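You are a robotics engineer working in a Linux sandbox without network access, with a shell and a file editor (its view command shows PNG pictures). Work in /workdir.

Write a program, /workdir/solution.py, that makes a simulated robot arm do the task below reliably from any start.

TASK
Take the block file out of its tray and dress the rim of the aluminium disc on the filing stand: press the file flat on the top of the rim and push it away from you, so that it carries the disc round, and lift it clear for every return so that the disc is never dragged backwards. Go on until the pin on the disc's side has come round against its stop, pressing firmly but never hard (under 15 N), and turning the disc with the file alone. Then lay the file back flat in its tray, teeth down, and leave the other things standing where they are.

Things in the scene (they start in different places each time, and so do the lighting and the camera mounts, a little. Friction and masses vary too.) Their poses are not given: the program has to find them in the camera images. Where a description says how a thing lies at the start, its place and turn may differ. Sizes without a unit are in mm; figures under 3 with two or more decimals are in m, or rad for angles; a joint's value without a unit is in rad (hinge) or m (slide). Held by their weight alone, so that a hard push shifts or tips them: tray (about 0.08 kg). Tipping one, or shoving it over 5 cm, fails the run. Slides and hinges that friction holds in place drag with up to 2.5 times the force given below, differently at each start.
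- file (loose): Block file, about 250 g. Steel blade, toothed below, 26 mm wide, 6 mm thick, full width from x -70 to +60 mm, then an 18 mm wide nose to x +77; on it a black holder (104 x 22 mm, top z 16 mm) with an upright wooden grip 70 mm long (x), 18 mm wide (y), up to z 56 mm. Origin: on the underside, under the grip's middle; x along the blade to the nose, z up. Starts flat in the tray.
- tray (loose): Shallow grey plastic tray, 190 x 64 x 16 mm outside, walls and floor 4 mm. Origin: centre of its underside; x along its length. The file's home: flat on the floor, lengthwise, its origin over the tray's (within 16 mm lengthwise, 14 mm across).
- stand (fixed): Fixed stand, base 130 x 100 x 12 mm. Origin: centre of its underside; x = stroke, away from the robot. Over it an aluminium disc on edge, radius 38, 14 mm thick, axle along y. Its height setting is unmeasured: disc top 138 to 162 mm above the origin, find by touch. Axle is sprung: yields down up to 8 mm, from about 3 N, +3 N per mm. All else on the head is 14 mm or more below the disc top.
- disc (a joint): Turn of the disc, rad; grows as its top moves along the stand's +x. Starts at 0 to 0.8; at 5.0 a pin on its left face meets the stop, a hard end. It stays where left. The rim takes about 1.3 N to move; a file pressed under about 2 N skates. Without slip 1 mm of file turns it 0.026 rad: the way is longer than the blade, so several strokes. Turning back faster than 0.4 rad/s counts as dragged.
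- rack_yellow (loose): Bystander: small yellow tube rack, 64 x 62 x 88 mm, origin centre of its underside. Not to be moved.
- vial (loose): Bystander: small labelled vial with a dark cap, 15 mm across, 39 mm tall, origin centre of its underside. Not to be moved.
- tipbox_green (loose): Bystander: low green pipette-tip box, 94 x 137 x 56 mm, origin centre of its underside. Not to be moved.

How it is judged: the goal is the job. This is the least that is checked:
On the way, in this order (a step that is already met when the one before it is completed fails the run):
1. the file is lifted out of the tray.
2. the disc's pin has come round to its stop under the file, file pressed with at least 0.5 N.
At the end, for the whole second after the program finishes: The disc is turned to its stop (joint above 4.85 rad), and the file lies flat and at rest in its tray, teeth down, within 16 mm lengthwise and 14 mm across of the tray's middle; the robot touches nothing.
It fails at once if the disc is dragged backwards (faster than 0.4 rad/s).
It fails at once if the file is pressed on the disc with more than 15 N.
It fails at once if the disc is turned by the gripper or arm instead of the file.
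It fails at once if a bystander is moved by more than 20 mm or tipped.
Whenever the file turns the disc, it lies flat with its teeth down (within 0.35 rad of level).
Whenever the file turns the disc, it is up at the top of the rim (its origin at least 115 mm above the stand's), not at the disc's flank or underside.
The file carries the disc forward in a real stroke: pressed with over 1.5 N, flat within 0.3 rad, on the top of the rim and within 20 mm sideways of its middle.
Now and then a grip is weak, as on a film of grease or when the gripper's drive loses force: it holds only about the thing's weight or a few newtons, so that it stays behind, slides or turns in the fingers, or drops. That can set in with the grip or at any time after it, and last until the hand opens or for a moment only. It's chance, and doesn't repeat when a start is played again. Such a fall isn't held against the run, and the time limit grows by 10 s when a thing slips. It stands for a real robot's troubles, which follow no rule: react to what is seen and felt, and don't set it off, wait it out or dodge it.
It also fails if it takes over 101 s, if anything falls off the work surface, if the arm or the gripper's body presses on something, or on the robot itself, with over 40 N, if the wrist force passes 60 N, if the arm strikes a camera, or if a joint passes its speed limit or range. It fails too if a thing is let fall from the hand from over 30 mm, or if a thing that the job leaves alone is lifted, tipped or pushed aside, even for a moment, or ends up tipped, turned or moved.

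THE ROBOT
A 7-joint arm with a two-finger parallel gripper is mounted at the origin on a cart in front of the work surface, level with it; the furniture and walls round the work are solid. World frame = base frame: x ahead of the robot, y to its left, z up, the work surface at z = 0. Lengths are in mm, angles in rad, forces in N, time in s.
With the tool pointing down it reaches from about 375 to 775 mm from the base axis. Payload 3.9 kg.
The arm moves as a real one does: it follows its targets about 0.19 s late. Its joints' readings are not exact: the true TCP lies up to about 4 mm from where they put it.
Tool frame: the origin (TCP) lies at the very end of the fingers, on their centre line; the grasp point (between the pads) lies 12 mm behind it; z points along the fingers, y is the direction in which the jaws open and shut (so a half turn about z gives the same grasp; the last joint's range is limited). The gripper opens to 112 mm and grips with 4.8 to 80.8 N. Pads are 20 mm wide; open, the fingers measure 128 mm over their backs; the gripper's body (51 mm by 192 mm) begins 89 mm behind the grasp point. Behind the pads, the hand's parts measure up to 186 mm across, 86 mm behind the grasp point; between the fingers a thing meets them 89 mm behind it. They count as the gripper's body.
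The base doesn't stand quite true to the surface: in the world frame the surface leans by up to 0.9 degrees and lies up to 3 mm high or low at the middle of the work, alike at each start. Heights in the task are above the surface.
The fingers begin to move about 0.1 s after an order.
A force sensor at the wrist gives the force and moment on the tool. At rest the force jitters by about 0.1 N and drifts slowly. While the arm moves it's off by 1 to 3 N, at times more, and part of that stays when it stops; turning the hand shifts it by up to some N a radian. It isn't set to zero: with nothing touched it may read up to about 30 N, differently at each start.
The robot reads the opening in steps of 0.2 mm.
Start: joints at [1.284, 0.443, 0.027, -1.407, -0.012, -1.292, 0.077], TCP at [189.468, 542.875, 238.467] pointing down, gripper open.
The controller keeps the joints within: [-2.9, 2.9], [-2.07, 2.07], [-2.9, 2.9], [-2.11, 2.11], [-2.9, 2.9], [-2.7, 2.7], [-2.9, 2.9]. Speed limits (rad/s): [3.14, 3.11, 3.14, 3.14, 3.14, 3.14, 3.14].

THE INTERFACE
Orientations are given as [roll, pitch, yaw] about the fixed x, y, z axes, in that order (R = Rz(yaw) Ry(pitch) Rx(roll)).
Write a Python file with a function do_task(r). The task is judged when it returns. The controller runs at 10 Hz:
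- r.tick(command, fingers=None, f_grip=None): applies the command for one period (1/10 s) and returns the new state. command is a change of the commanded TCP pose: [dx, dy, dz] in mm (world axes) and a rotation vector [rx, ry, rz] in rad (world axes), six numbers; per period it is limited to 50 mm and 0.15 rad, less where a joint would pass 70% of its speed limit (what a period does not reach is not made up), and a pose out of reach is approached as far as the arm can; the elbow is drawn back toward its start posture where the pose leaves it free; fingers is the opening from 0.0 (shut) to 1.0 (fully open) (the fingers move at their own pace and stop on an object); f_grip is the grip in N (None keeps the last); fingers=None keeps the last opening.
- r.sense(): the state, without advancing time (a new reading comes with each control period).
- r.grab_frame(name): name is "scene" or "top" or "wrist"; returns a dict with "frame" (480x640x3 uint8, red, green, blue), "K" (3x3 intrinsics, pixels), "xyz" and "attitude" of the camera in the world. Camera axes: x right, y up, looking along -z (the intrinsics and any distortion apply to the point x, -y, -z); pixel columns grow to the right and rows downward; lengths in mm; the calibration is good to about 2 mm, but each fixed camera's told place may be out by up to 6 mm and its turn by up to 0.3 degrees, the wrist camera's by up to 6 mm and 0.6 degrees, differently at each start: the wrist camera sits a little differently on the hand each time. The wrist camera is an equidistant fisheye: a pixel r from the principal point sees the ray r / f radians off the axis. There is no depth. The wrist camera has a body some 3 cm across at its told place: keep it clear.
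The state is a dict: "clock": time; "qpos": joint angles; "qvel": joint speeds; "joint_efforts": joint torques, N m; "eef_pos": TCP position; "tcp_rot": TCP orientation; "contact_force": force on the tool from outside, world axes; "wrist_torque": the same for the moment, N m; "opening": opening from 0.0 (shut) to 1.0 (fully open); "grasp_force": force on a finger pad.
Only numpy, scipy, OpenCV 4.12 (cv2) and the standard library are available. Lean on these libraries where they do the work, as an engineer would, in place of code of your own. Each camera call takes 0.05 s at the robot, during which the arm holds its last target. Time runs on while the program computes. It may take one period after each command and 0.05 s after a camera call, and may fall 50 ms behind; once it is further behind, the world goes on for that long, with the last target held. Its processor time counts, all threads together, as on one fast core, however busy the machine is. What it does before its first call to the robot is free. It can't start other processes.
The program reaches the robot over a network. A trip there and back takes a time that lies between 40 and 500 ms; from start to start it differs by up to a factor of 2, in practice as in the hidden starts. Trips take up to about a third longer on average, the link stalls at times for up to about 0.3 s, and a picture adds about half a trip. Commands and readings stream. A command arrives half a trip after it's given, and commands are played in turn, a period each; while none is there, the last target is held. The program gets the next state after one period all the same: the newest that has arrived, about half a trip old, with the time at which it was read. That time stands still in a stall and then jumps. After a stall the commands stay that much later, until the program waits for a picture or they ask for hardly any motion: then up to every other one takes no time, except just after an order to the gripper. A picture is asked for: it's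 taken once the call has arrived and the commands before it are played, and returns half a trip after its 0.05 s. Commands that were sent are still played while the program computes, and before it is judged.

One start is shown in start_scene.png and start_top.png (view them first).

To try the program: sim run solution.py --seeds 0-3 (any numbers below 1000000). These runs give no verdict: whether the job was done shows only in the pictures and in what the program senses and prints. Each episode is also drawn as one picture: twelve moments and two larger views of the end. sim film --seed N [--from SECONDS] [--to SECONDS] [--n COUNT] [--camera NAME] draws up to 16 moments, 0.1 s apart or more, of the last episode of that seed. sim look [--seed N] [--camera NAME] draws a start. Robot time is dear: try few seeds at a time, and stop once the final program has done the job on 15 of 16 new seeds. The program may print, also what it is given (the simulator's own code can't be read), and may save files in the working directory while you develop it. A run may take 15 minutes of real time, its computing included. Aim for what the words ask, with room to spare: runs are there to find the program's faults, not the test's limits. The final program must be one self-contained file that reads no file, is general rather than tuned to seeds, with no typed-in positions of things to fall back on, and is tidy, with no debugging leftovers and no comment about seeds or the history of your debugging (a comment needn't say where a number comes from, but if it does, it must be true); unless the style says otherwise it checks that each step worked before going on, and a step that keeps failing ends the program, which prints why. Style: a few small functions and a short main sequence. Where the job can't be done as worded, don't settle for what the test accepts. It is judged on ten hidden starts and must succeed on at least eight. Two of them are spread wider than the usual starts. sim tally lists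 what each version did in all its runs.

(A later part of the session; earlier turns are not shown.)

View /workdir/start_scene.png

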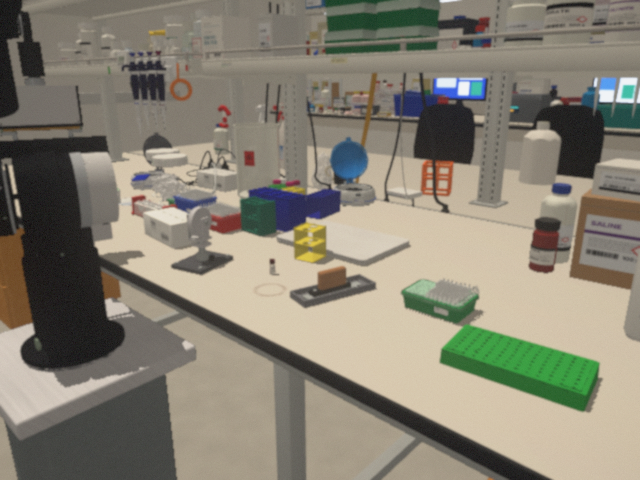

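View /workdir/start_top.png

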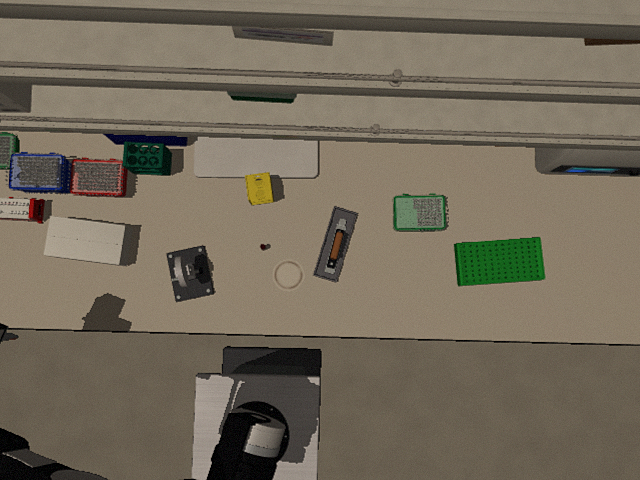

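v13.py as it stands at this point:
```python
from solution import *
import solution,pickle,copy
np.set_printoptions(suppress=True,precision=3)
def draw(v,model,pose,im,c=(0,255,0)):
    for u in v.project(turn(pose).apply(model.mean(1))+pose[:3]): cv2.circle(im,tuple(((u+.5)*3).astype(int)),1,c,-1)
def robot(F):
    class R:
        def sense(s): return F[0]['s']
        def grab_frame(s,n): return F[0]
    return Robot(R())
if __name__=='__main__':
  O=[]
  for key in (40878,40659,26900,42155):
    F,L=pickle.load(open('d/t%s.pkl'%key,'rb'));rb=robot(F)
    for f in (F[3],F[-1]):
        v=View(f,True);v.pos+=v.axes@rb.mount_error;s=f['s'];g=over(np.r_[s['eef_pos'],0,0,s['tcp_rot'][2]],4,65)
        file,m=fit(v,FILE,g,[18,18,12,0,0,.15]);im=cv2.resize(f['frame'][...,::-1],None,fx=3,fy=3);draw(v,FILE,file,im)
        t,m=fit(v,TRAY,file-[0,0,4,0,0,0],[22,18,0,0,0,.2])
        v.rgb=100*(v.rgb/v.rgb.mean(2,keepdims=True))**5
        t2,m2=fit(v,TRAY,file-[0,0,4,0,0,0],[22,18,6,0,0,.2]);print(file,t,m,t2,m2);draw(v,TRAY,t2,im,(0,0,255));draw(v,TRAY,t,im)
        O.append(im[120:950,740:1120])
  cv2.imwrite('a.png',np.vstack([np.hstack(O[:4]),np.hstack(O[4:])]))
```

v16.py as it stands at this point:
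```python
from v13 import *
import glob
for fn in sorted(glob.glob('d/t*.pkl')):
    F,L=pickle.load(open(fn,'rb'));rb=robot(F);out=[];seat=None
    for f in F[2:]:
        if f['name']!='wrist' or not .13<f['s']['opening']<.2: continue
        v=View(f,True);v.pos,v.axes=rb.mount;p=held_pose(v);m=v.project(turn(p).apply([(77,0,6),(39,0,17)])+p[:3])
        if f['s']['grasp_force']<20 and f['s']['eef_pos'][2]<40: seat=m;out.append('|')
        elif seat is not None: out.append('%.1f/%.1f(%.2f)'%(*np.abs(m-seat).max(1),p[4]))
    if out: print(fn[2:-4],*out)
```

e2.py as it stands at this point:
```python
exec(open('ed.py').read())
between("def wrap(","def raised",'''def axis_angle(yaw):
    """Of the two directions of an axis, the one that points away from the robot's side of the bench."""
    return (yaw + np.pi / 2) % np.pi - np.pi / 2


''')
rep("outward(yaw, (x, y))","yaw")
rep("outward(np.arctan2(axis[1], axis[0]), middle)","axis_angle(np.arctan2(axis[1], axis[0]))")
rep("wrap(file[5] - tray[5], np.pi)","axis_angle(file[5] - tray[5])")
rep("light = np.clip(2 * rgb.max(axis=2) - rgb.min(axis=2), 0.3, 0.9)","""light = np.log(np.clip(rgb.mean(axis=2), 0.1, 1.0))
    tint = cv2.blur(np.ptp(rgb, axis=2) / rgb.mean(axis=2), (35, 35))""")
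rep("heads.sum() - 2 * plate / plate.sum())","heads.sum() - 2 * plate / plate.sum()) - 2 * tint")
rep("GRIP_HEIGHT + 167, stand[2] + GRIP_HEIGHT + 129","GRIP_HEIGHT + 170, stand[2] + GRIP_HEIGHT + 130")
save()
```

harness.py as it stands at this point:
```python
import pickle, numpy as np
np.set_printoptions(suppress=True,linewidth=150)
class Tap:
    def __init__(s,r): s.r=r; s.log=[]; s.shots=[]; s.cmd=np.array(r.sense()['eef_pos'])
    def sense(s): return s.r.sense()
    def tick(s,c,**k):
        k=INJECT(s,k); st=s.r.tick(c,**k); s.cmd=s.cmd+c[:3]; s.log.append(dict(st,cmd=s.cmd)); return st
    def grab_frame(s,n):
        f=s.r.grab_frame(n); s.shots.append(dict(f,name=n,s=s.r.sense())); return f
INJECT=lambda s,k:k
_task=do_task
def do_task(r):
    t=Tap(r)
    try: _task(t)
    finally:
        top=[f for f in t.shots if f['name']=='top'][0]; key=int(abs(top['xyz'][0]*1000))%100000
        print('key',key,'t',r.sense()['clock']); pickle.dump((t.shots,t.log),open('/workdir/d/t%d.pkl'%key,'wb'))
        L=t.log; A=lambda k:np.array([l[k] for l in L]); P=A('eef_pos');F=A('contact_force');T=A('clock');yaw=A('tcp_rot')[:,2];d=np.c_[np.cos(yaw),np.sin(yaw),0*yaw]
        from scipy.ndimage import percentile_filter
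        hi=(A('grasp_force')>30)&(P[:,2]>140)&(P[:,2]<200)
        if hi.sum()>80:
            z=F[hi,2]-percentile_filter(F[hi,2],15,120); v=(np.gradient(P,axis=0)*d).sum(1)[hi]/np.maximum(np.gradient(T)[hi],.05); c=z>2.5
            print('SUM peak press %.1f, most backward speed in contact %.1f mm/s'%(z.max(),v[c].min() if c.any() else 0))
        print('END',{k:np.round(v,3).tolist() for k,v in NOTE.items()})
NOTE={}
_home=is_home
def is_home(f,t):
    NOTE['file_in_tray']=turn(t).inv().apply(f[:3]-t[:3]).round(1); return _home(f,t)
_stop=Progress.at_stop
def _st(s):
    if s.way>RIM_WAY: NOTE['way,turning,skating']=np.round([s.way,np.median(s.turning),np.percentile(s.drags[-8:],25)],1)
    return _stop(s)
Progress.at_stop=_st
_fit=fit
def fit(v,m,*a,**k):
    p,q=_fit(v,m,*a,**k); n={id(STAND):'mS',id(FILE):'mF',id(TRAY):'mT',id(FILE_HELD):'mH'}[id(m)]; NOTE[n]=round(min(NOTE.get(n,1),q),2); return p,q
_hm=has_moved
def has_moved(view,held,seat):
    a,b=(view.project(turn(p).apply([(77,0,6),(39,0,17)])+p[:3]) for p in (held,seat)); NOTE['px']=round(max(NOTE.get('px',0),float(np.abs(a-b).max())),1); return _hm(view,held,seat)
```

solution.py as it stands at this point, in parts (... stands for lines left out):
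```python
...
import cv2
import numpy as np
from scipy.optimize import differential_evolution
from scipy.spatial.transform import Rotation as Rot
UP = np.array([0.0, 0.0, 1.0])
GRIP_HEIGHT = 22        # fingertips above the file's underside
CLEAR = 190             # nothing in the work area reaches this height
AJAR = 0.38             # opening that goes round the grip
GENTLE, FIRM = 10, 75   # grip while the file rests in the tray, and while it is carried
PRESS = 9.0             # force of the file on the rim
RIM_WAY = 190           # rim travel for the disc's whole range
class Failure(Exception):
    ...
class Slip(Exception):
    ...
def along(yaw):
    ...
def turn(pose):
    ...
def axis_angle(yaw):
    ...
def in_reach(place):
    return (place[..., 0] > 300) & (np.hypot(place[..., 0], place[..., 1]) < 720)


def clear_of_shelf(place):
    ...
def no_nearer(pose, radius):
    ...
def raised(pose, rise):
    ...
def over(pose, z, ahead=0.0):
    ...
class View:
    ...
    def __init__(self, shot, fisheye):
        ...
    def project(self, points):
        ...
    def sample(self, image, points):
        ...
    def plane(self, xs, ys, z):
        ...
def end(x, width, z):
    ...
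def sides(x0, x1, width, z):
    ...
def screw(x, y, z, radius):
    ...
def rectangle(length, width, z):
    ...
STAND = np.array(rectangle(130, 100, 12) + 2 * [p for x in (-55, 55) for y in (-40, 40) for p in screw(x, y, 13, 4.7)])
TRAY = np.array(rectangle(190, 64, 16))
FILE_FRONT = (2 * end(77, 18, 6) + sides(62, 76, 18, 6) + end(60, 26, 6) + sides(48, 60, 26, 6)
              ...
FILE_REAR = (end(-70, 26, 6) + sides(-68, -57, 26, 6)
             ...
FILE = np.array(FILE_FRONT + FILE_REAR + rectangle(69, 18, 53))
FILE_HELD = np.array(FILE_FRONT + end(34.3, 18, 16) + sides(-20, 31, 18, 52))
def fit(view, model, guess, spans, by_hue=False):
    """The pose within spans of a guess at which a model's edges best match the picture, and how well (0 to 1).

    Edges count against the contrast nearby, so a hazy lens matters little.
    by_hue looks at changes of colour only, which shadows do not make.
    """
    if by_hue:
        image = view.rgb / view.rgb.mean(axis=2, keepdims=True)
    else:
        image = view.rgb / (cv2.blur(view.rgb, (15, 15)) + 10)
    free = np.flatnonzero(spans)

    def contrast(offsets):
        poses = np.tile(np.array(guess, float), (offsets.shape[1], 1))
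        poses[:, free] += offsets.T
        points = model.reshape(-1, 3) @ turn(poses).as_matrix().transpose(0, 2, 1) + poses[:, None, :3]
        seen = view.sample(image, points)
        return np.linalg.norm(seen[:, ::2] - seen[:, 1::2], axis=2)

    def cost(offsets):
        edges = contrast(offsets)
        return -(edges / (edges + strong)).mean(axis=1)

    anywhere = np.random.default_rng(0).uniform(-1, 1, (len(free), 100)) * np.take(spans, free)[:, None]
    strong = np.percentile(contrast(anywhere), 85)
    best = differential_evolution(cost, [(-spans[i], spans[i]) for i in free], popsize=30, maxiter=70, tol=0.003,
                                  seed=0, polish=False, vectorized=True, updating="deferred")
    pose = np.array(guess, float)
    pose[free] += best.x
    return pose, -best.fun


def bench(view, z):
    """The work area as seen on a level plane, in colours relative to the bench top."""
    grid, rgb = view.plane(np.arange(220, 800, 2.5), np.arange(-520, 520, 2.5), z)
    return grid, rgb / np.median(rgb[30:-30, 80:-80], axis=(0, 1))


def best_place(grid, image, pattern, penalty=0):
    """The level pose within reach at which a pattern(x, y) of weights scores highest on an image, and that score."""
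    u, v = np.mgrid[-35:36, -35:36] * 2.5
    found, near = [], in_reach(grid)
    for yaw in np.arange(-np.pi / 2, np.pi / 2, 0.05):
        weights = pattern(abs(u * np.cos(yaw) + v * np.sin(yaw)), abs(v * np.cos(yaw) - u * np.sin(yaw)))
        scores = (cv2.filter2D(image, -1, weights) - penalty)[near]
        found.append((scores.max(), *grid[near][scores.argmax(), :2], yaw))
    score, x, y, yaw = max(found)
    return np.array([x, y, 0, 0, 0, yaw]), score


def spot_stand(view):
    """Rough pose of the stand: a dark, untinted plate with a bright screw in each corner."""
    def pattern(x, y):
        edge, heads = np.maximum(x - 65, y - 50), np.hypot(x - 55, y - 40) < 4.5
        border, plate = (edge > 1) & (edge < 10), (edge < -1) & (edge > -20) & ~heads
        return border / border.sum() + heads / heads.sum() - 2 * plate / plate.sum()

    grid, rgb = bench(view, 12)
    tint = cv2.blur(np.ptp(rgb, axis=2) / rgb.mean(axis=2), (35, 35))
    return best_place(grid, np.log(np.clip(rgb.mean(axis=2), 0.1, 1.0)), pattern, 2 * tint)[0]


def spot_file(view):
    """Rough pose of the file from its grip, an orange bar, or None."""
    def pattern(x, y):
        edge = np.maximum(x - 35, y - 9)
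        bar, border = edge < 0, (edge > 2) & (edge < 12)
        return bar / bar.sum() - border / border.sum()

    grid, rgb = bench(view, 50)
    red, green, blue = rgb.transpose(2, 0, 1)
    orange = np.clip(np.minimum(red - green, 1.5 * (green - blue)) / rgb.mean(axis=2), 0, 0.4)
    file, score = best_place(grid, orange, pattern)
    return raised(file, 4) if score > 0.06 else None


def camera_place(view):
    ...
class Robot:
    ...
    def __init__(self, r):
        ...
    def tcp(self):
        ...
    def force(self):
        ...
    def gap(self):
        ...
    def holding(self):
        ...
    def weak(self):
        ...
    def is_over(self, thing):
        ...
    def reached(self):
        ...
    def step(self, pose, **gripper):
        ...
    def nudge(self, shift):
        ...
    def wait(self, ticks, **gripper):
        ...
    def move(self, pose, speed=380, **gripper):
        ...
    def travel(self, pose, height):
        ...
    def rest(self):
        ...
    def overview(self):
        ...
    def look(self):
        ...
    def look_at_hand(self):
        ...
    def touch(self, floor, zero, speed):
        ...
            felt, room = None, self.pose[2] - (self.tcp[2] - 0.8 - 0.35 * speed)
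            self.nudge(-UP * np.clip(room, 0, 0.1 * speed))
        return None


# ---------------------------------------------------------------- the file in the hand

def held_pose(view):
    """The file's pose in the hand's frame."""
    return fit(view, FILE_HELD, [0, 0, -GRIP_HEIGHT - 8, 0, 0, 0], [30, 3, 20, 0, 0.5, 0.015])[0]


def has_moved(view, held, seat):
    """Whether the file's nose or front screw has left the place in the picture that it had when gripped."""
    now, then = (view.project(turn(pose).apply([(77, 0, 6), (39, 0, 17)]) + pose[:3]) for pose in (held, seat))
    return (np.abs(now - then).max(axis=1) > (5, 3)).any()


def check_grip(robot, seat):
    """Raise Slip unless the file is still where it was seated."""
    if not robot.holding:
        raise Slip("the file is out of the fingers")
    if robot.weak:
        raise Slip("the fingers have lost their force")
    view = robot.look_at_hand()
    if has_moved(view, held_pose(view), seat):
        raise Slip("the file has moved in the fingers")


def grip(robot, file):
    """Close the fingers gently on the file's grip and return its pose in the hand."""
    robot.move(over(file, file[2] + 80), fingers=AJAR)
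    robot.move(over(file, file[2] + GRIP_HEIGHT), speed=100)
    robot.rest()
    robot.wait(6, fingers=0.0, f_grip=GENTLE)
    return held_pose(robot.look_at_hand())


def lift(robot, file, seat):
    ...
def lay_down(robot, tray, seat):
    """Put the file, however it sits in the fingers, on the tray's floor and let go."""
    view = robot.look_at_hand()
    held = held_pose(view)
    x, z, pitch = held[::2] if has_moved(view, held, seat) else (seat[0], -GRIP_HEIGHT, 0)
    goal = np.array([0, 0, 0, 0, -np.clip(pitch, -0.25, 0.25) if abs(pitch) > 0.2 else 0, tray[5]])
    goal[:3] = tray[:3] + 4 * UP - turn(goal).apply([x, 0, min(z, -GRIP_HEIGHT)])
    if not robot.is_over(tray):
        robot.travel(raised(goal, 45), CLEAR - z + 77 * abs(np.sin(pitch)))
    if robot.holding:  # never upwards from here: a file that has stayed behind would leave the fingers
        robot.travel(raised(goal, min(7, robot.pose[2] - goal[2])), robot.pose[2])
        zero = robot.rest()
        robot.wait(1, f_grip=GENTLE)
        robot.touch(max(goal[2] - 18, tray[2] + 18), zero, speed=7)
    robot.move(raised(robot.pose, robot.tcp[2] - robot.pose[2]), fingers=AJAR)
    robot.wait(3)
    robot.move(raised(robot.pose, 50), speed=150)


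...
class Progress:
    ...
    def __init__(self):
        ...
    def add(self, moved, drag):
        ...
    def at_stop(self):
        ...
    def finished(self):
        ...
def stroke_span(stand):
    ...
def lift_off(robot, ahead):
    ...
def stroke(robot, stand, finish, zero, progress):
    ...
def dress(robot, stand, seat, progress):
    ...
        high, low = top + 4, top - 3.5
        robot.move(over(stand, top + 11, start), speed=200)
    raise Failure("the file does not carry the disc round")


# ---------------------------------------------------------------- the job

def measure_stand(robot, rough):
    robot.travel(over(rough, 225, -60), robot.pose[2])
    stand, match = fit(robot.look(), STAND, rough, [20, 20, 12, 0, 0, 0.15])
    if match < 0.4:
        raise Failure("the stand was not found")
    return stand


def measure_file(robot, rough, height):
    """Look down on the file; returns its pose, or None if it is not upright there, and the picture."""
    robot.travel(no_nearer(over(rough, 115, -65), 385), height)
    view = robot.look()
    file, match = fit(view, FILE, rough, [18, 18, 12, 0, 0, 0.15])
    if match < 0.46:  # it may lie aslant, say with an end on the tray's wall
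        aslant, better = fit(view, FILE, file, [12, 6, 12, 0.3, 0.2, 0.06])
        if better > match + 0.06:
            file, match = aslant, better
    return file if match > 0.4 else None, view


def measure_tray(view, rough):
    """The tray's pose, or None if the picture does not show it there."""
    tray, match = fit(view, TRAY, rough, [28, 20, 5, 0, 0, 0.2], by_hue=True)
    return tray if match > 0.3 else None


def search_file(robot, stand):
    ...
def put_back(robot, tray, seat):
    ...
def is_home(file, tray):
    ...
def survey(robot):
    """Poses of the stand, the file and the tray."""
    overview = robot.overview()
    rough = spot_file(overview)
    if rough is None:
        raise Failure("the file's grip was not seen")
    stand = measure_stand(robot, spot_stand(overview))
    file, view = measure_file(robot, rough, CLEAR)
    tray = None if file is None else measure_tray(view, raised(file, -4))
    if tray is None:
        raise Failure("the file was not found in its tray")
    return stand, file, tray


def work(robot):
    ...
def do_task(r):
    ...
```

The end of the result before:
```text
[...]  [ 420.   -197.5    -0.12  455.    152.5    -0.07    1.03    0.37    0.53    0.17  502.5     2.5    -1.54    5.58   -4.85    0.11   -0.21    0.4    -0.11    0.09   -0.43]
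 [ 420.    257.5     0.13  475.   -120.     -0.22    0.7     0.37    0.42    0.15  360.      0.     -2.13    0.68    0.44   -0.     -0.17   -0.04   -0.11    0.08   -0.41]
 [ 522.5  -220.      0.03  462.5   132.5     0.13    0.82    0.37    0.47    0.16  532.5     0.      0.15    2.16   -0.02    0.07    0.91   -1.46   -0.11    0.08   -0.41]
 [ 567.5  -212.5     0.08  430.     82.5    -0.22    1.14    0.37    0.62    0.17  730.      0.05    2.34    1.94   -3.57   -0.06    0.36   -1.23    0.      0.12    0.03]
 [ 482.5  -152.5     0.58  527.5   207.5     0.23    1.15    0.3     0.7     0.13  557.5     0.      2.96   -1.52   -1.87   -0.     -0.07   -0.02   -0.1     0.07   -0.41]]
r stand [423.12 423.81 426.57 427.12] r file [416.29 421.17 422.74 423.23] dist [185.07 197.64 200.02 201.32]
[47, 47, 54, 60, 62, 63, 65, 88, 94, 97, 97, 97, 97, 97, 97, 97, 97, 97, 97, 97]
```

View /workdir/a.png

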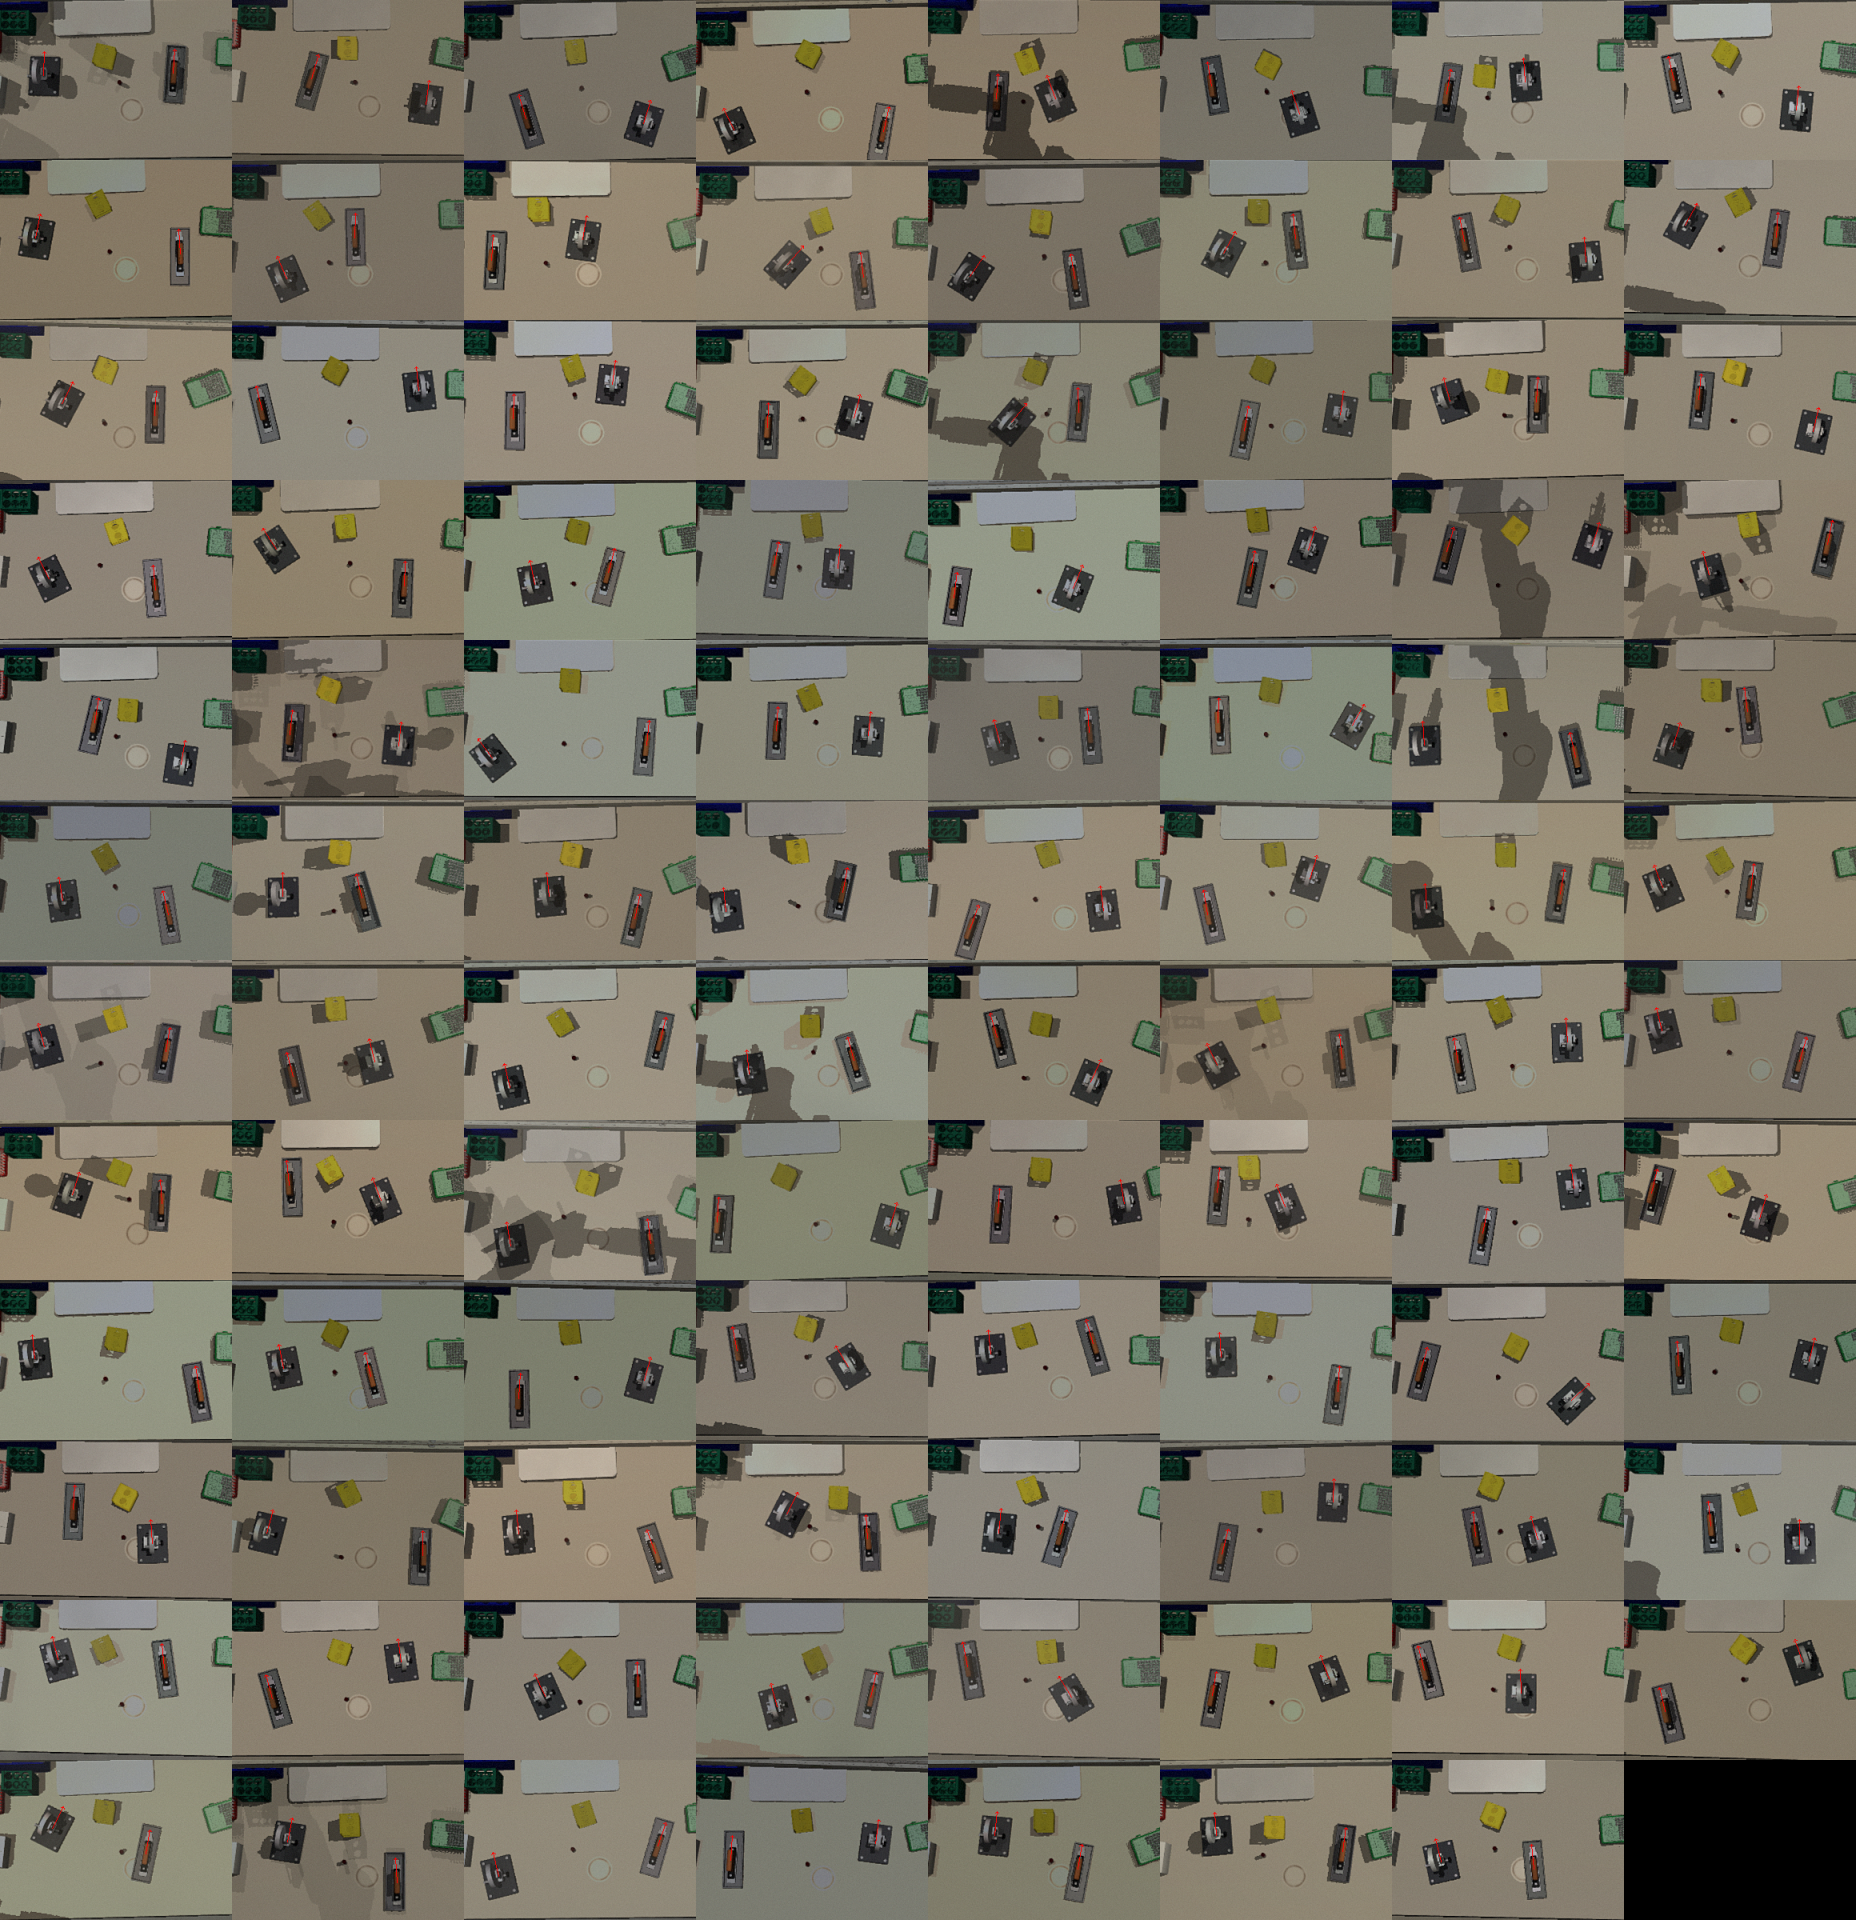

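```bash
cd /workdir; cat > e10.py <<'E'
exec(open('ed.py').read())
rep("pattern, penalty=0):","pattern, gain=1):")
rep("(cv2.filter2D(image, -1, weights) - penalty)[near]","(cv2.filter2D(image, -1, weights) * gain)[near]")
rep('''    return best_place(grid, np.log(np.clip(rgb.mean(axis=2), 0.1, 1.0)), pattern, 2 * tint)[0]''','''    light = np.log(np.clip(rgb.mean(axis=2), 0.1, 1.0))
    spread = np.sqrt(np.abs(cv2.blur(light ** 2, (61, 61)) - cv2.blur(light, (61, 61)) ** 2))
    return best_place(grid, light, pattern, 1 / (0.1 + spread + 2 * tint))[0]''')
save()
E
python3 e10.py; export OMP_NUM_THREADS=1 OPENBLAS_NUM_THREADS=1; python3 v17.py
cat > v18.py <<'E'
from v13 import *
import glob
from multiprocessing import Pool
cv2.setNumThreads(1)
def haze(f,a,uv=(310,180),r=110):
    g=np.dstack(np.meshgrid(np.arange(640),np.arange(480)));w=a*np.exp(-((g-uv)**2).sum(2)/2/r**2)[...,None]
    return dict(f,frame=np.clip(f['frame']*(1-w)+w*np.median(f['frame'][:330],axis=(0,1))+np.random.randn(480,640,3)*2*w,0,255).astype(np.uint8))
def one(fn):
    F,L=pickle.load(open(fn,'rb'))
    if len(F)<6: return None
    rb=robot(F)
    def W(f):
        v=View(f,True);v.pos+=v.axes@rb.mount_error;return v
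    top=View(F[1],False);S,Fi=spot_stand(top),spot_file(top);o=[];P=[]
    for a in (0,.45):
        vs,vf=W(haze(F[2],a)),W(haze(F[3],a))
        s,ms=fit(vs,STAND,S,[20,20,12,0,0,.15]);f,mf=fit(vf,FILE,Fi,[18,18,12,0,0,.15]);t,mt=fit(vf,TRAY,raised(f,-4),[28,20,5,0,0,.2],by_hue=True)
        o+=[ms,mf,mt];P.append(np.r_[s[:3],f[:3],t[:3]])
    vs,vf=W(F[2]),W(F[3])
    o+=[fit(vf,STAND,Fi,[20,20,12,0,0,.15])[1],fit(vs,FILE,S,[18,18,12,0,0,.15])[1],fit(vf,FILE,over(Fi,4,45),[18,18,12,0,0,.15])[1],fit(vf,FILE,Fi+[0,70,0,0,0,0],[18,18,12,0,0,.15])[1],fit(vf,TRAY,Fi+[0,110,0,0,0,0],[28,20,5,0,0,.2],by_hue=True)[1],np.abs(P[0]-P[1]).max(),P[0][5]-P[0][8]]
    return o
if __name__=='__main__':
    np.set_printoptions(precision=2,linewidth=200);print('S F T | hazed | falseS falseF shiftF besideF falseT dP dz')
    print(np.array([o for o in Pool(4).map(one,sorted(glob.glob('d/t*.pkl'))) if o]))
E
python3 v18.py; sed -i 's/F,L=pickle.load(open(fn,.rb.));rb=robot(F);/F,L=pickle.load(open(fn,"rb"));rb=robot(F);/' v16.py; python3 v16.py
```

```text
95
Sx Sy Syaw Fx Fy Fyaw scS scF scSh scFh dS dF e3 e-old3 haze3
[ 302.5  -290.     -1.27  365.   -297.5    -0.37    1.12    0.17    1.01    0.08    0.      0.     -5.74   -5.47   -8.37   -0.16   -0.36   -2.4    -0.12   -0.06   -0.47]
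[572.5  432.5    0.73 545.   265.     0.33   1.89   0.39   1.77   0.2  567.5    2.5    5.54   5.58   3.34   0.33   4.62   0.91   0.     0.22   0.06]
[468.5    5.74   0.01 463.16 -11.71  -0.01   1.55   0.34   1.44   0.16  21.26   0.84   0.16   0.9   -2.12   0.03   0.09  -0.22  -0.05   0.05  -0.21]
[ 58.77 193.54   0.35  46.38 179.6    0.18   0.18   0.05   0.15   0.03  90.17   1.18   2.48   2.48   2.5    0.09   0.55   0.63   0.05   0.07   0.22]
[[ 525.    217.5    -0.02  520.   -210.     -0.07    1.2     0.37    1.14    0.17    7.5     2.5    -3.16    1.98   -3.12   -0.     -0.25   -0.07   -0.08    0.09   -0.29]
 [ 447.5   -57.5     0.38  442.5   127.5    -0.02    1.51    0.38    1.49    0.15  567.5     0.     -0.82    0.99   -8.37    0.03    0.16   -0.88    0.      0.      0.  ]
 [ 302.5   432.5    -1.27  507.5  -147.5    -0.07    1.36    0.37    1.34    0.19  282.5     0.      4.46   -0.72    0.49    0.05    0.5    -0.71   -0.1    -0.05   -0.44]
 [ 567.5  -265.      0.13  490.    240.      0.28    1.5     0.38    1.47    0.16    0.      2.5    -1.83    2.18   -4.85     nan     nan     nan    0.      0.12    0.03]
 [ 472.5   315.     -0.12  500.   -110.     -0.07    1.25    0.37    1.23    0.19  140.      0.     -1.15   -2.95   -3.55    0.11   -0.19    0.39   -0.11    0.03   -0.43]
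 [ 420.   -197.5    -0.12  455.    152.5    -0.07    1.48    0.37    1.42    0.17  502.5     2.5    -1.54    5.58   -4.85    0.11   -0.21    0.4    -0.11    0.09   -0.43]
 [ 310.    -70.      0.73  410.   -240.      0.23    1.27    0.39    1.27    0.2   320.      0.      1.57   -0.31    1.02    0.      0.      0.      0.      0.12    0.03]
 [ 380.    217.5     0.23  395.   -235.      0.13    1.49    0.32    1.27    0.12  197.5     2.5     0.01    3.45   -5.42   -0.     -0.14   -0.04    0.      0.14    0.04]]
r stand [317.8  423.12 423.81 426.57] r file [416.29 421.17 422.74 423.23] dist [185.07 197.23 197.64 200.02]
S F T | hazed | falseS falseF shiftF besideF falseT dP dz
[[0.81 0.63 0.87 0.81 0.63 0.82 0.35 0.39 0.4  0.5  0.43 0.82 4.46]
 [0.76 0.62 0.84 0.75 0.62 0.79 0.34 0.4  0.41 0.56 0.46 0.45 5.4 ]
 [0.78 0.63 0.87 0.77 0.63 0.72 0.36 0.39 0.39 0.54 0.47 1.24 5.22]
 [0.79 0.59 0.76 0.79 0.59 0.71 0.34 0.4  0.38 0.49 0.48 0.57 3.81]
 [0.77 0.6  0.82 0.77 0.59 0.81 0.35 0.41 0.38 0.6  0.4  0.6  3.84]
 [0.79 0.56 0.74 0.8  0.55 0.74 0.4  0.4  0.41 0.4  0.43 0.19 4.58]
 [0.79 0.61 0.88 0.79 0.6  0.78 0.39 0.4  0.44 0.48 0.47 0.71 5.23]
 [0.77 0.61 0.86 0.77 0.62 0.84 0.33 0.42 0.39 0.52 0.49 0.3  4.35]
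 [0.74 0.6  0.79 0.74 0.6  0.76 0.33 0.41 0.38 0.61 0.47 0.47 3.82]
 [0.81 0.58 0.86 0.8  0.59 0.82 0.39 0.41 0.41 0.57 0.48 0.37 3.78]
 [0.37 0.58 0.82 0.37 0.58 0.79 0.37 0.37 0.39 0.39 0.45 3.09 6.09]
 [0.77 0.56 0.82 0.77 0.56 0.77 0.38 0.41 0.37 0.58 0.43 0.25 3.61]
 [0.79 0.58 0.87 0.79 0.58 0.83 0.38 0.4  0.36 0.47 0.43 0.32 2.31]
 [0.76 0.6  0.85 0.77 0.59 0.82 0.37 0.4  0.37 0.4  0.48 0.48 3.31]
 [0.77 0.6  0.75 0.76 0.6  0.74 0.39 0.41 0.36 0.61 0.47 0.23 4.23]
 [0.8  0.64 0.83 0.8  0.65 0.8  0.38 0.42 0.37 0.41 0.43 0.51 4.89]
 [0.76 0.59 0.85 0.75 0.59 0.82 0.39 0.4  0.37 0.62 0.48 0.37 3.89]
 [0.77 0.66 0.83 0.77 0.66 0.8  0.31 0.38 0.43 0.5  0.5  0.77 4.7 ]
 [0.76 0.59 0.86 0.76 0.58 0.82 0.37 0.44 0.37 0.5  0.5  0.39 4.28]
 [0.78 0.6  0.81 0.78 0.6  0.79 0.41 0.41 0.37 0.53 0.49 0.29 4.3 ]
 [0.76 0.58 0.82 0.75 0.58 0.8  0.4  0.42 0.39 0.47 0.45 0.43 3.99]
 [0.77 0.59 0.84 0.75 0.58 0.81 0.4  0.38 0.4  0.32 0.42 0.13 3.88]
 [0.74 0.56 0.86 0.73 0.56 0.82 0.35 0.41 0.37 0.54 0.44 0.59 4.14]
 [0.78 0.62 0.83 0.77 0.62 0.8  0.35 0.41 0.36 0.38 0.45 0.64 4.23]
 [0.77 0.6  0.86 0.76 0.6  0.84 0.32 0.41 0.4  0.43 0.52 0.38 3.6 ]
 [0.77 0.59 0.85 0.77 0.59 0.81 0.39 0.42 0.36 0.46 0.58 0.33 3.86]]
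t10720 | 0.6/2.4(-0.06) 0.8/2.2(-0.05) 13.4/6.6(0.10) | 0.2/0.1(-0.05) 0.4/0.2(-0.03) | 0.1/0.2(-0.03) 0.6/0.4(-0.02) 1.0/0.4(-0.02) 1.1/0.6(-0.03) 0.8/0.5(-0.03)
t11822 | 0.4/0.5(-0.04) 0.5/0.5(-0.04) 0.9/0.2(-0.05) 0.3/0.3(-0.02) 1.2/0.4(-0.06) 0.5/0.4(-0.03) 1.3/0.6(-0.11)
t13005 | 2.1/7.5(0.01) 2.0/7.8(-0.02) | 0.2/0.1(-0.05) 0.5/0.2(-0.08) 1.1/0.2(-0.09) 0.5/0.1(-0.07) 1.0/0.2(-0.09) 0.4/0.2(-0.07) 1.0/0.2(-0.09)
t14844 | 0.2/0.3(0.02) 0.2/0.5(0.02) 1.3/0.5(0.01) 0.9/0.3(0.03)
t16120 | 0.5/0.1(0.00) 0.7/0.6(-0.05) 0.4/0.1(-0.04) 0.9/0.5(-0.05)
t17239 | 0.5/0.3(-0.00) | 0.5/0.2(0.01) 0.3/0.2(0.00) 0.1/0.0(0.00) 1.5/0.5(-0.07) 0.0/0.2(-0.00) 1.5/0.4(-0.07) 0.1/0.1(-0.01)
t18076 | 0.9/1.4(-0.06) 2.0/1.1(-0.11) 8.0/7.9(-0.04) 8.1/8.1(-0.06) | 0.3/0.2(-0.06) 1.7/0.3(-0.12) 1.6/0.3(-0.08) 10.8/1.9(-0.23)
t18189 | 0.4/0.2(-0.05) 1.6/0.2(0.02) 1.0/0.2(0.02) 0.3/0.2(-0.05) 0.9/0.4(0.02) 0.4/0.2(-0.04) 1.0/0.4(0.02)
t18619 | 0.4/0.2(-0.06) 1.0/0.1(-0.07) 0.9/0.3(-0.00) 1.9/0.1(-0.10) 0.9/0.1(-0.04)
t25018 | 0.3/0.2(0.02) 0.9/0.1(0.03) 52.4/36.7(0.49) | 1.0/0.2(-0.04) 0.8/1.9(-0.24) | 0.5/0.7(-0.06) 0.9/0.3(0.02) 0.8/0.3(0.02) 1.1/0.7(-0.05) 0.9/0.3(0.03) 1.1/0.7(-0.04) 0.9/0.3(0.04)
t26900 | 0.1/0.1(0.03) 0.9/1.4(-0.00) 0.2/1.2(-0.02) 0.6/1.2(-0.04) 0.5/1.3(-0.04) 0.4/1.2(-0.02) 1.2/1.1(-0.02)
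t28024 | 0.5/0.3(-0.02) 1.5/0.1(-0.07) 1.5/0.4(-0.04) 0.5/0.2(-0.03) 1.6/0.4(-0.05) 0.7/0.4(-0.02) 1.5/0.3(-0.05)
t29725 | 0.9/0.1(0.02) 1.5/0.5(-0.04) 0.9/0.6(-0.05) 0.8/0.5(-0.05) 0.8/0.2(-0.06)
t29847 | 2.2/3.4(-0.02) 2.1/3.6(-0.00) | 0.8/0.5(0.03) 0.5/0.1(0.03) 0.8/0.1(0.04) 0.4/0.1(0.03) 0.5/0.1(0.01) 0.6/0.4(-0.03) 0.7/0.0(0.04) 0.4/0.2(-0.03) 0.8/0.1(0.04)
t30279 | 0.6/0.2(-0.01) 0.3/0.2(0.07) 0.5/0.3(0.05) 0.4/0.2(0.04) 0.4/0.2(0.04)
t32297 | 0.6/3.0(0.02) 0.7/2.9(-0.00) | 0.4/0.1(0.05) 0.0/0.2(0.01) 0.6/0.1(0.05) 0.6/0.2(0.03) 0.7/0.1(0.03)
t35914 | 0.1/0.4(-0.02) 0.4/0.3(0.02) 0.8/0.3(-0.03) 1.4/0.3(-0.09) 0.8/0.1(0.02) 1.3/0.3(-0.06) 0.8/0.3(-0.01) 1.2/0.3(-0.10) 0.6/0.2(-0.03)
t39396 | 0.1/0.3(-0.02) 0.9/0.1(-0.08) 0.5/0.1(-0.02) 0.4/0.2(-0.02) 0.5/0.1(-0.01)
t40659 | 0.3/0.4(0.01) 1.0/0.3(-0.06) 0.6/0.3(-0.01) 0.7/0.3(-0.03) 0.6/0.2(-0.04) 1.6/0.1(-0.08)
t40878 | 0.2/0.2(0.02) 0.6/0.3(0.04) 0.4/0.2(0.03) 0.3/0.3(0.03) 0.2/0.2(0.03) 0.9/0.4(0.04)
t41983 | 0.6/0.3(-0.03) 0.5/0.3(0.03) 1.4/0.8(0.01) 0.8/0.2(-0.00)
t42155 | 0.6/0.3(-0.02) 0.6/0.2(0.03) 0.6/0.2(-0.01) 0.6/0.2(-0.01) 0.6/0.2(-0.01) 0.7/0.3(-0.03) 0.1/0.2(0.00)
t42459 | 0.5/0.3(0.01) 2.0/0.3(-0.05) 2.1/0.2(-0.07) 1.1/0.3(-0.06) 2.1/0.2(-0.07) 0.9/0.2(-0.04) 2.1/0.1(-0.07)
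t42853 | 0.1/0.1(-0.00) | 0.4/0.5(-0.02) 1.2/0.4(0.03) 1.1/0.6(-0.01) 0.6/0.3(-0.04) 2.2/0.6(-0.10) 0.5/0.4(0.00) 1.2/0.6(-0.00)
t7617 | 0.3/0.2(-0.04) 0.5/0.2(-0.05) 1.0/0.4(-0.05) 0.9/1.7(0.07) 1.2/0.5(-0.06) 0.8/0.2(-0.09) 1.2/0.6(-0.05)
t8293 | 0.1/0.3(-0.00) 0.3/0.4(-0.03) 0.9/0.4(0.00) 0.9/0.1(-0.04) 0.8/0.5(-0.06) 0.8/1.7(0.09) 0.9/0.4(-0.01) 0.9/0.2(-0.02) 1.0/0.4(0.00)
Traceback (most recent call last):
  File "/workdir/v17.py", line 29, in <module>
    print(sorted(np.diff(stroke_span(np.r_[a[:2],0,0,0,a[2]]))[0].item() for a in A)[:20])
          ~~~~~~^^^^^^^^^^^^^^^^^^^^^^^^^^^^^^^^^^^^^^^^^^^^^^^^^^^^^^^^^^^^^^^^^^^^
  File "/workdir/v17.py", line 29, in <genexpr>
    print(sorted(np.diff(stroke_span(np.r_[a[:2],0,0,0,a[2]]))[0].item() for a in A)[:20])
                         ~~~~~~~~~~~^^^^^^^^^^^^^^^^^^^^^^^^^
  File "<string>", line 430, in stroke_span
Failure: the arm has no room for a stroke
```

```bash
cd /workdir; cat > e11.py <<'E'
exec(open('ed.py').read())
rep("pattern, gain=1):","pattern, penalty=0):")
rep("(cv2.filter2D(image, -1, weights) * gain)[near]","(cv2.filter2D(image, -1, weights) - penalty)[near]")
between("    tint = cv2.blur","def spot_file",'''    penalty = 2 * cv2.blur(np.ptp(rgb, axis=2) / rgb.mean(axis=2), (35, 35))
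    for place in rejected:
        penalty[np.linalg.norm(grid[..., :2] - place[:2], axis=2) < 60] = np.inf
    return best_place(grid, np.log(np.clip(rgb.mean(axis=2), 0.1, 1.0)), pattern, penalty)[0]


''')
rep("def spot_stand(view):","def spot_stand(view, rejected=()):")
rep("    return (place[..., 0] > 300) & (np.hypot(place[..., 0], place[..., 1]) < 720)","    x, y = place[..., 0], place[..., 1]\n    return (x > 300) & (x < 630) & (np.hypot(x, y) < 720)")
between("def measure_stand","def measure_file",'''def find_stand(robot, overview):
    """Look down on the likeliest places until one shows the stand."""
    rejected = []
    for _ in range(3):
        rough = spot_stand(overview, rejected)
        robot.travel(over(rough, 225, -60), robot.pose[2])
        stand, match = fit(robot.look(), STAND, rough, [20, 20, 12, 0, 0, 0.15])
        if match > 0.55:
            return stand
        rejected.append(rough)
    raise Failure("the stand was not found")


''')
rep("measure_stand(robot, spot_stand(overview))","find_stand(robot, overview)")
rep("image = view.rgb / view.rgb.mean","image = 8 * view.rgb / view.rgb.mean")
rep("strong = np.percentile(contrast(anywhere), 85)","strong = max(np.percentile(contrast(anywhere), 85), 0.2)")
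between("def held_pose","def grip(",'''def held_pose(view):
    """The file's pose in the hand's frame, and how well it matches."""
    return fit(view, FILE_HELD, [0, 0, -GRIP_HEIGHT - 8, 0, 0, 0], HELD_SPANS)


def slipped_pose(robot, seat):
    """The file's new pose in the hand if its nose or front screw has left the place it had when gripped, else None."""
    view = robot.look_at_hand()
    held, match = held_pose(view)
    now, then = (view.project(turn(pose).apply([(77, 0, 6), (39, 0, 17)]) + pose[:3]) for pose in (held, seat))
    nose, head = np.abs(now - then).max(axis=1)
    if head > 3 or (nose > 5 and match > fit(view, FILE_HELD, seat, [1, 1, 2, 0, 0.02, 0.01])[1] + 0.03):
        return held
    return None


def check_grip(robot, seat):
    """Raise Slip unless the file is still held firmly where it was seated."""
    if not robot.holding:
        raise Slip("the file is out of the fingers")
    if robot.weak:
        raise Slip("the fingers have lost their force")
    if slipped_pose(robot, seat) is not None:
        raise Slip("the file has moved in the fingers")


''')
rep("HELD_SPANS","[30, 3, 20, 0, 0.5, 0.015]")
rep("    return held_pose(robot.look_at_hand())\n","    return held_pose(robot.look_at_hand())[0]\n")
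rep('''    view = robot.look_at_hand()
    held = held_pose(view)
    x, z, pitch = held[::2] if has_moved(view, held, seat) else (seat[0], -GRIP_HEIGHT, 0)
''','''    held = slipped_pose(robot, seat)
    x, z, pitch = (seat[0], -GRIP_HEIGHT, 0) if held is None else held[::2]
''')
save()
E
python3 e11.py; export OMP_NUM_THREADS=1 OPENBLAS_NUM_THREADS=1; python3 v17.py | head -20;python3 v18.py | python3 -c "
import sys,numpy as np,re
t=sys.stdin.read();print(t.split('\n')[0]);A=np.array(re.findall(r'-?\d+\.\d*',t),float).reshape(-1,13);print(A.min(0),A.max(0),sep='\n')"
cat > v16.py <<'E'
from v13 import *
import glob
from multiprocessing import Pool
cv2.setNumThreads(1)
def one(fn):
    F,L=pickle.load(open(fn,'rb'));rb=robot(F);out=[];seat=None
    for f in F[2:]:
        if f['name']!='wrist' or not .13<f['s']['opening']<.2: continue
        v=View(f,True);v.pos,v.axes=rb.mount;rb.look_at_hand=lambda:v
        if f['s']['grasp_force']<20 and f['s']['eef_pos'][2]<40: seat=held_pose(v)[0];out.append('|')
        elif seat is not None: out.append('.' if slipped_pose(rb,seat) is None else 'S')
    return fn[2:-4]+' '+''.join(out)
print(Pool(4).map(one,sorted(glob.glob('d/t*.pkl'))))
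E
python3 v16.py
```

```text
95
Sx Sy Syaw Fx Fy Fyaw scS scF scSh scFh dS dF e3 e-old3 haze3
[ 372.5  -290.     -0.82  365.   -297.5    -0.37    0.7     0.17    0.36    0.08    0.      0.     -5.74   -5.47   -8.37   -0.16   -0.36   -2.4    -0.12   -0.06   -0.47]
[572.5  262.5    0.68 545.   265.     0.33   1.56   0.39   0.74   0.2  730.     2.5    5.54   5.58   3.34   0.33   4.62   0.91   0.     0.22   0.06]
[472.92   4.66   0.01 463.16 -11.71  -0.01   1.04   0.34   0.53   0.16  39.84   0.84   0.16   0.9   -2.12   0.03   0.09  -0.22  -0.05   0.05  -0.21]
[ 54.5  188.74   0.32  46.38 179.6    0.18   0.18   0.05   0.08   0.03 143.41   1.18   2.48   2.48   2.5    0.09   0.55   0.63   0.05   0.07   0.22]
[[ 525.    217.5    -0.02  520.   -210.     -0.07    0.83    0.37    0.4     0.17    7.5     2.5    -3.16    1.98   -3.12   -0.     -0.25   -0.07   -0.08    0.09   -0.29]
 [ 447.5   -57.5     0.38  442.5   127.5    -0.02    1.14    0.38    0.66    0.15  567.5     0.     -0.82    0.99   -8.37    0.03    0.16   -0.88    0.      0.      0.  ]
 [ 567.5  -265.      0.13  490.    240.      0.28    1.13    0.38    0.58    0.16    0.      2.5    -1.83    2.18   -4.85     nan     nan     nan    0.      0.12    0.03]
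 [ 380.   -207.5    -0.17  512.5    70.     -0.17    1.06    0.38    0.58    0.19  522.5     2.5     0.58   -1.62   -2.33    0.      0.      0.     -0.11    0.07   -0.42]
 [ 420.   -197.5    -0.12  455.    152.5    -0.07    1.03    0.37    0.53    0.17  502.5     2.5    -1.54    5.58   -4.85    0.11   -0.21    0.4    -0.11    0.09   -0.43]
 [ 420.    257.5     0.13  475.   -120.     -0.22    0.7     0.37    0.42    0.15  360.      0.     -2.13    0.68    0.44   -0.     -0.17   -0.04   -0.11    0.08   -0.41]
 [ 522.5  -220.      0.03  462.5   132.5     0.13    0.82    0.37    0.47    0.16  532.5     0.      0.15    2.16   -0.02    0.07    0.91   -1.46   -0.11    0.08   -0.41]
 [ 567.5  -212.5     0.08  430.     82.5    -0.22    1.14    0.37    0.62    0.17  730.      0.05    2.34    1.94   -3.57   -0.06    0.36   -1.23    0.      0.12    0.03]
 [ 482.5  -152.5     0.58  527.5   207.5     0.23    1.15    0.3     0.7     0.13  557.5     0.      2.96   -1.52   -1.87   -0.     -0.07   -0.02   -0.1     0.07   -0.41]]
r stand [423.12 423.81 426.57 427.12] r file [416.29 421.17 422.74 423.23] dist [185.07 197.64 200.02 201.32]
[47, 47, 54, 60, 62, 63, 65, 88, 94, 97, 97, 97, 97, 97, 97, 97, 97, 97, 97, 97]
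S F T | hazed | falseS falseF shiftF besideF falseT dP dz
[0.63 0.56 0.7  0.49 0.46 0.55 0.24 0.3  0.32 0.1  0.18 0.1  2.39]
[0.8  0.66 0.81 0.68 0.61 0.7  0.35 0.41 0.44 0.3  0.38 2.98 5.98]
['t10720 |..S|..|.....', 't11822 |.......', 't13005 |SS|.......', 't14827 ', 't14844 |....', 't16120 |....', 't17239 |.|.......', 't18076 |..SS|...S', 't18189 |.......', 't18619 |.....', 't25018 |..S|..|.......', 't26900 |.......', 't28024 |.......', 't29725 |.....', 't29847 |SS|.........', 't30279 |.....', 't32297 |S.|.....', 't35914 |.........', 't39396 |.....', 't40659 |......', 't40878 |......', 't41983 |....', 't42155 |.......', 't42459 |.......', 't42853 |.|.......', 't7617 |.......', 't8293 |.........']
```

```bash
cd /workdir; cat > v19.py <<'E'
from v13 import *
F,L=pickle.load(open('d/t18076.pkl','rb'));rb=robot(F)
H=[f for f in F[2:] if f['name']=='wrist' and .13<f['s']['opening']<.2]
def V(f):
    v=View(f,True);v.pos,v.axes=rb.mount;return v
seat=held_pose(V(H[-5]))[0];print(seat)
for f in H[-4:]:
    v=V(f);print(held_pose(v),fit(v,FILE_HELD,seat,[1,1,2,0,.02,.01]),fit(v,FILE_HELD,seat,[2,1,5,0,.08,.01]))
E
python3 v19.py
```

```text
[  0.634  -0.021 -24.545   0.     -0.037  -0.012]
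(array([  0.897,   0.067, -26.016,   0.   ,  -0.058,  -0.011]), np.float64(0.5480431318283081)) (array([  0.753,   0.043, -25.121,   0.   ,  -0.045,  -0.012]), np.float64(0.3704966604709625)) (array([  0.996,   0.027, -26.018,   0.   ,  -0.06 ,  -0.012]), np.float64(0.40659070014953613))
(array([  2.474,  -0.079, -25.915,   0.   ,  -0.121,  -0.014]), np.float64(0.5043464303016663)) (array([  1.401,  -0.056, -23.144,   0.   ,  -0.056,  -0.014]), np.float64(0.35466262698173523)) (array([  2.028,   0.078, -24.314,   0.   ,  -0.091,  -0.018]), np.float64(0.3957461416721344))
(array([  1.928,  -0.189, -23.181,   0.   ,  -0.083,  -0.014]), np.float64(0.4870331585407257)) (array([  1.364,  -0.07 , -23.302,   0.   ,  -0.056,  -0.015]), np.float64(0.34007611870765686)) (array([  1.882,   0.085, -24.533,   0.   ,  -0.085,  -0.019]), np.float64(0.38065025210380554))
(array([  8.552,  -2.195, -10.226,   0.   ,  -0.232,  -0.01 ]), np.float64(0.4874404966831207)) (array([  1.426,  -0.071, -23.241,   0.   ,  -0.056,  -0.014]), np.float64(0.349296897649765)) (array([  1.983,   0.097, -24.956,   0.   ,  -0.09 ,  -0.015]), np.float64(0.3887806832790375))
```

```bash
cd /workdir; cat > e12.py <<'E'
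exec(open('ed.py').read())
between("def held_pose","def check_grip",'''def held_pose(view):
    """The file's pose in the hand's frame. It can slide down and out, but upwards its holder meets the fingertips."""
    return fit(view, FILE_HELD, [0, 0, -GRIP_HEIGHT - 12, 0, 0, 0], [30, 2.5, 16, 0, 0.5, 0.015])[0]


def slipped_pose(robot, seat):
    """The file's new pose in the hand if its nose or front screw has left the place it had when gripped, else None."""
    view = robot.look_at_hand()
    held = held_pose(view)
    now, then = (view.project(turn(pose).apply([(77, 0, 6), (39, 0, 17)]) + pose[:3]) for pose in (held, seat))
    return held if (np.abs(now - then).max(axis=1) > (5, 3)).any() else None


''')
rep("robot.look_at_hand())[0]","robot.look_at_hand())")
rep("match > 0.55","match > 0.45");rep("if match < 0.46:","if match < 0.52:");rep("if match > 0.4 else","if match > 0.45 else");rep("match > 0.3 else","match > 0.45 else")
save()
E
python3 e12.py; sed -i 's/held_pose(v)\[0\]/held_pose(v)/' v16.py; OMP_NUM_THREADS=1 OPENBLAS_NUM_THREADS=1 python3 v16.py
python3 - <<'E'
s=open('harness.py').read();s=s[:s.index('_hm=has_moved')];s=s.replace("    finally:\n","    finally:\n        if not t.log: return\n");open('harness.py','w').write(s)
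E
cat solution.py harness.py > dev.py; sim run dev.py --seeds 300,305,205 | grep -v -e drawn -e printed
```

```text
['t10720 |..S|..|.....', 't11822 |.......', 't13005 |SS|.......', 't14827 ', 't14844 |....', 't16120 |....', 't17239 |.|.......', 't18076 |..SS|....', 't18189 |.......', 't18619 |.....', 't25018 |..S|..|.......', 't26900 |.......', 't28024 |.......', 't29725 |.....', 't29847 |SS|.........', 't30279 |.....', 't32297 |SS|.....', 't35914 |.........', 't39396 |.....', 't40659 |......', 't40878 |......', 't41983 |....', 't42155 |.......', 't42459 |.......', 't42853 |.|.......', 't7617 |.......', 't8293 |.........']
seed 300: ran (53.55 s, 2.17 s of it while the program computed)
  peaks (forces smoothed over 0.04 s; joint_speed as a share of its limit): {'wrist_N': 17.33, 'joint_speed': 0.52}
    The disc is at its stop and the file is back in its tray.
    key 14827 t 52.2
    SUM peak press 9.4, most backward speed in contact -0.3 mm/s
    END {'mS': 0.72, 'mF': 0.57, 'mT': 0.74, 'mH': 0.49, 'way,turning,skating': [211.4, 3.1, 5.8], 'file_in_tray': [1.3, 0.1, 3.5]}
seed 305: ran (94.48 s, 3.22 s of it while the program computed)
  peaks (forces smoothed over 0.04 s; joint_speed as a share of its limit): {'wrist_N': 15.45, 'joint_speed': 0.28}
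    Gripping again: the fingers did not close on the wooden grip
    The disc is at its stop and the file is back in its tray.
    key 17079 t 93.125
    SUM peak press 11.5, most backward speed in contact -0.4 mm/s
    END {'mS': 0.73, 'mF': 0.54, 'mT': 0.72, 'mH': 0.53, 'way,turning,skating': [211.7, 2.4, 5.3], 'file_in_tray': [0.4, 1.0, 3.6]}
seed 205: ran (73.33 s, 2.26 s of it while the program computed)
  peaks (forces smoothed over 0.04 s; joint_speed as a share of its limit): {'wrist_N': 14.13, 'joint_speed': 0.28}
    The disc is at its stop and the file is back in its tray.
    key 18076 t 71.975
    SUM peak press 11.1, most backward speed in contact -0.4 mm/s
    END {'mS': 0.78, 'mF': 0.61, 'mT': 0.8, 'mH': 0.48, 'way,turning,skating': [201.8, 3.0, 4.6], 'file_in_tray': [-0.5, 0.1, 5.1]}
3 run
```

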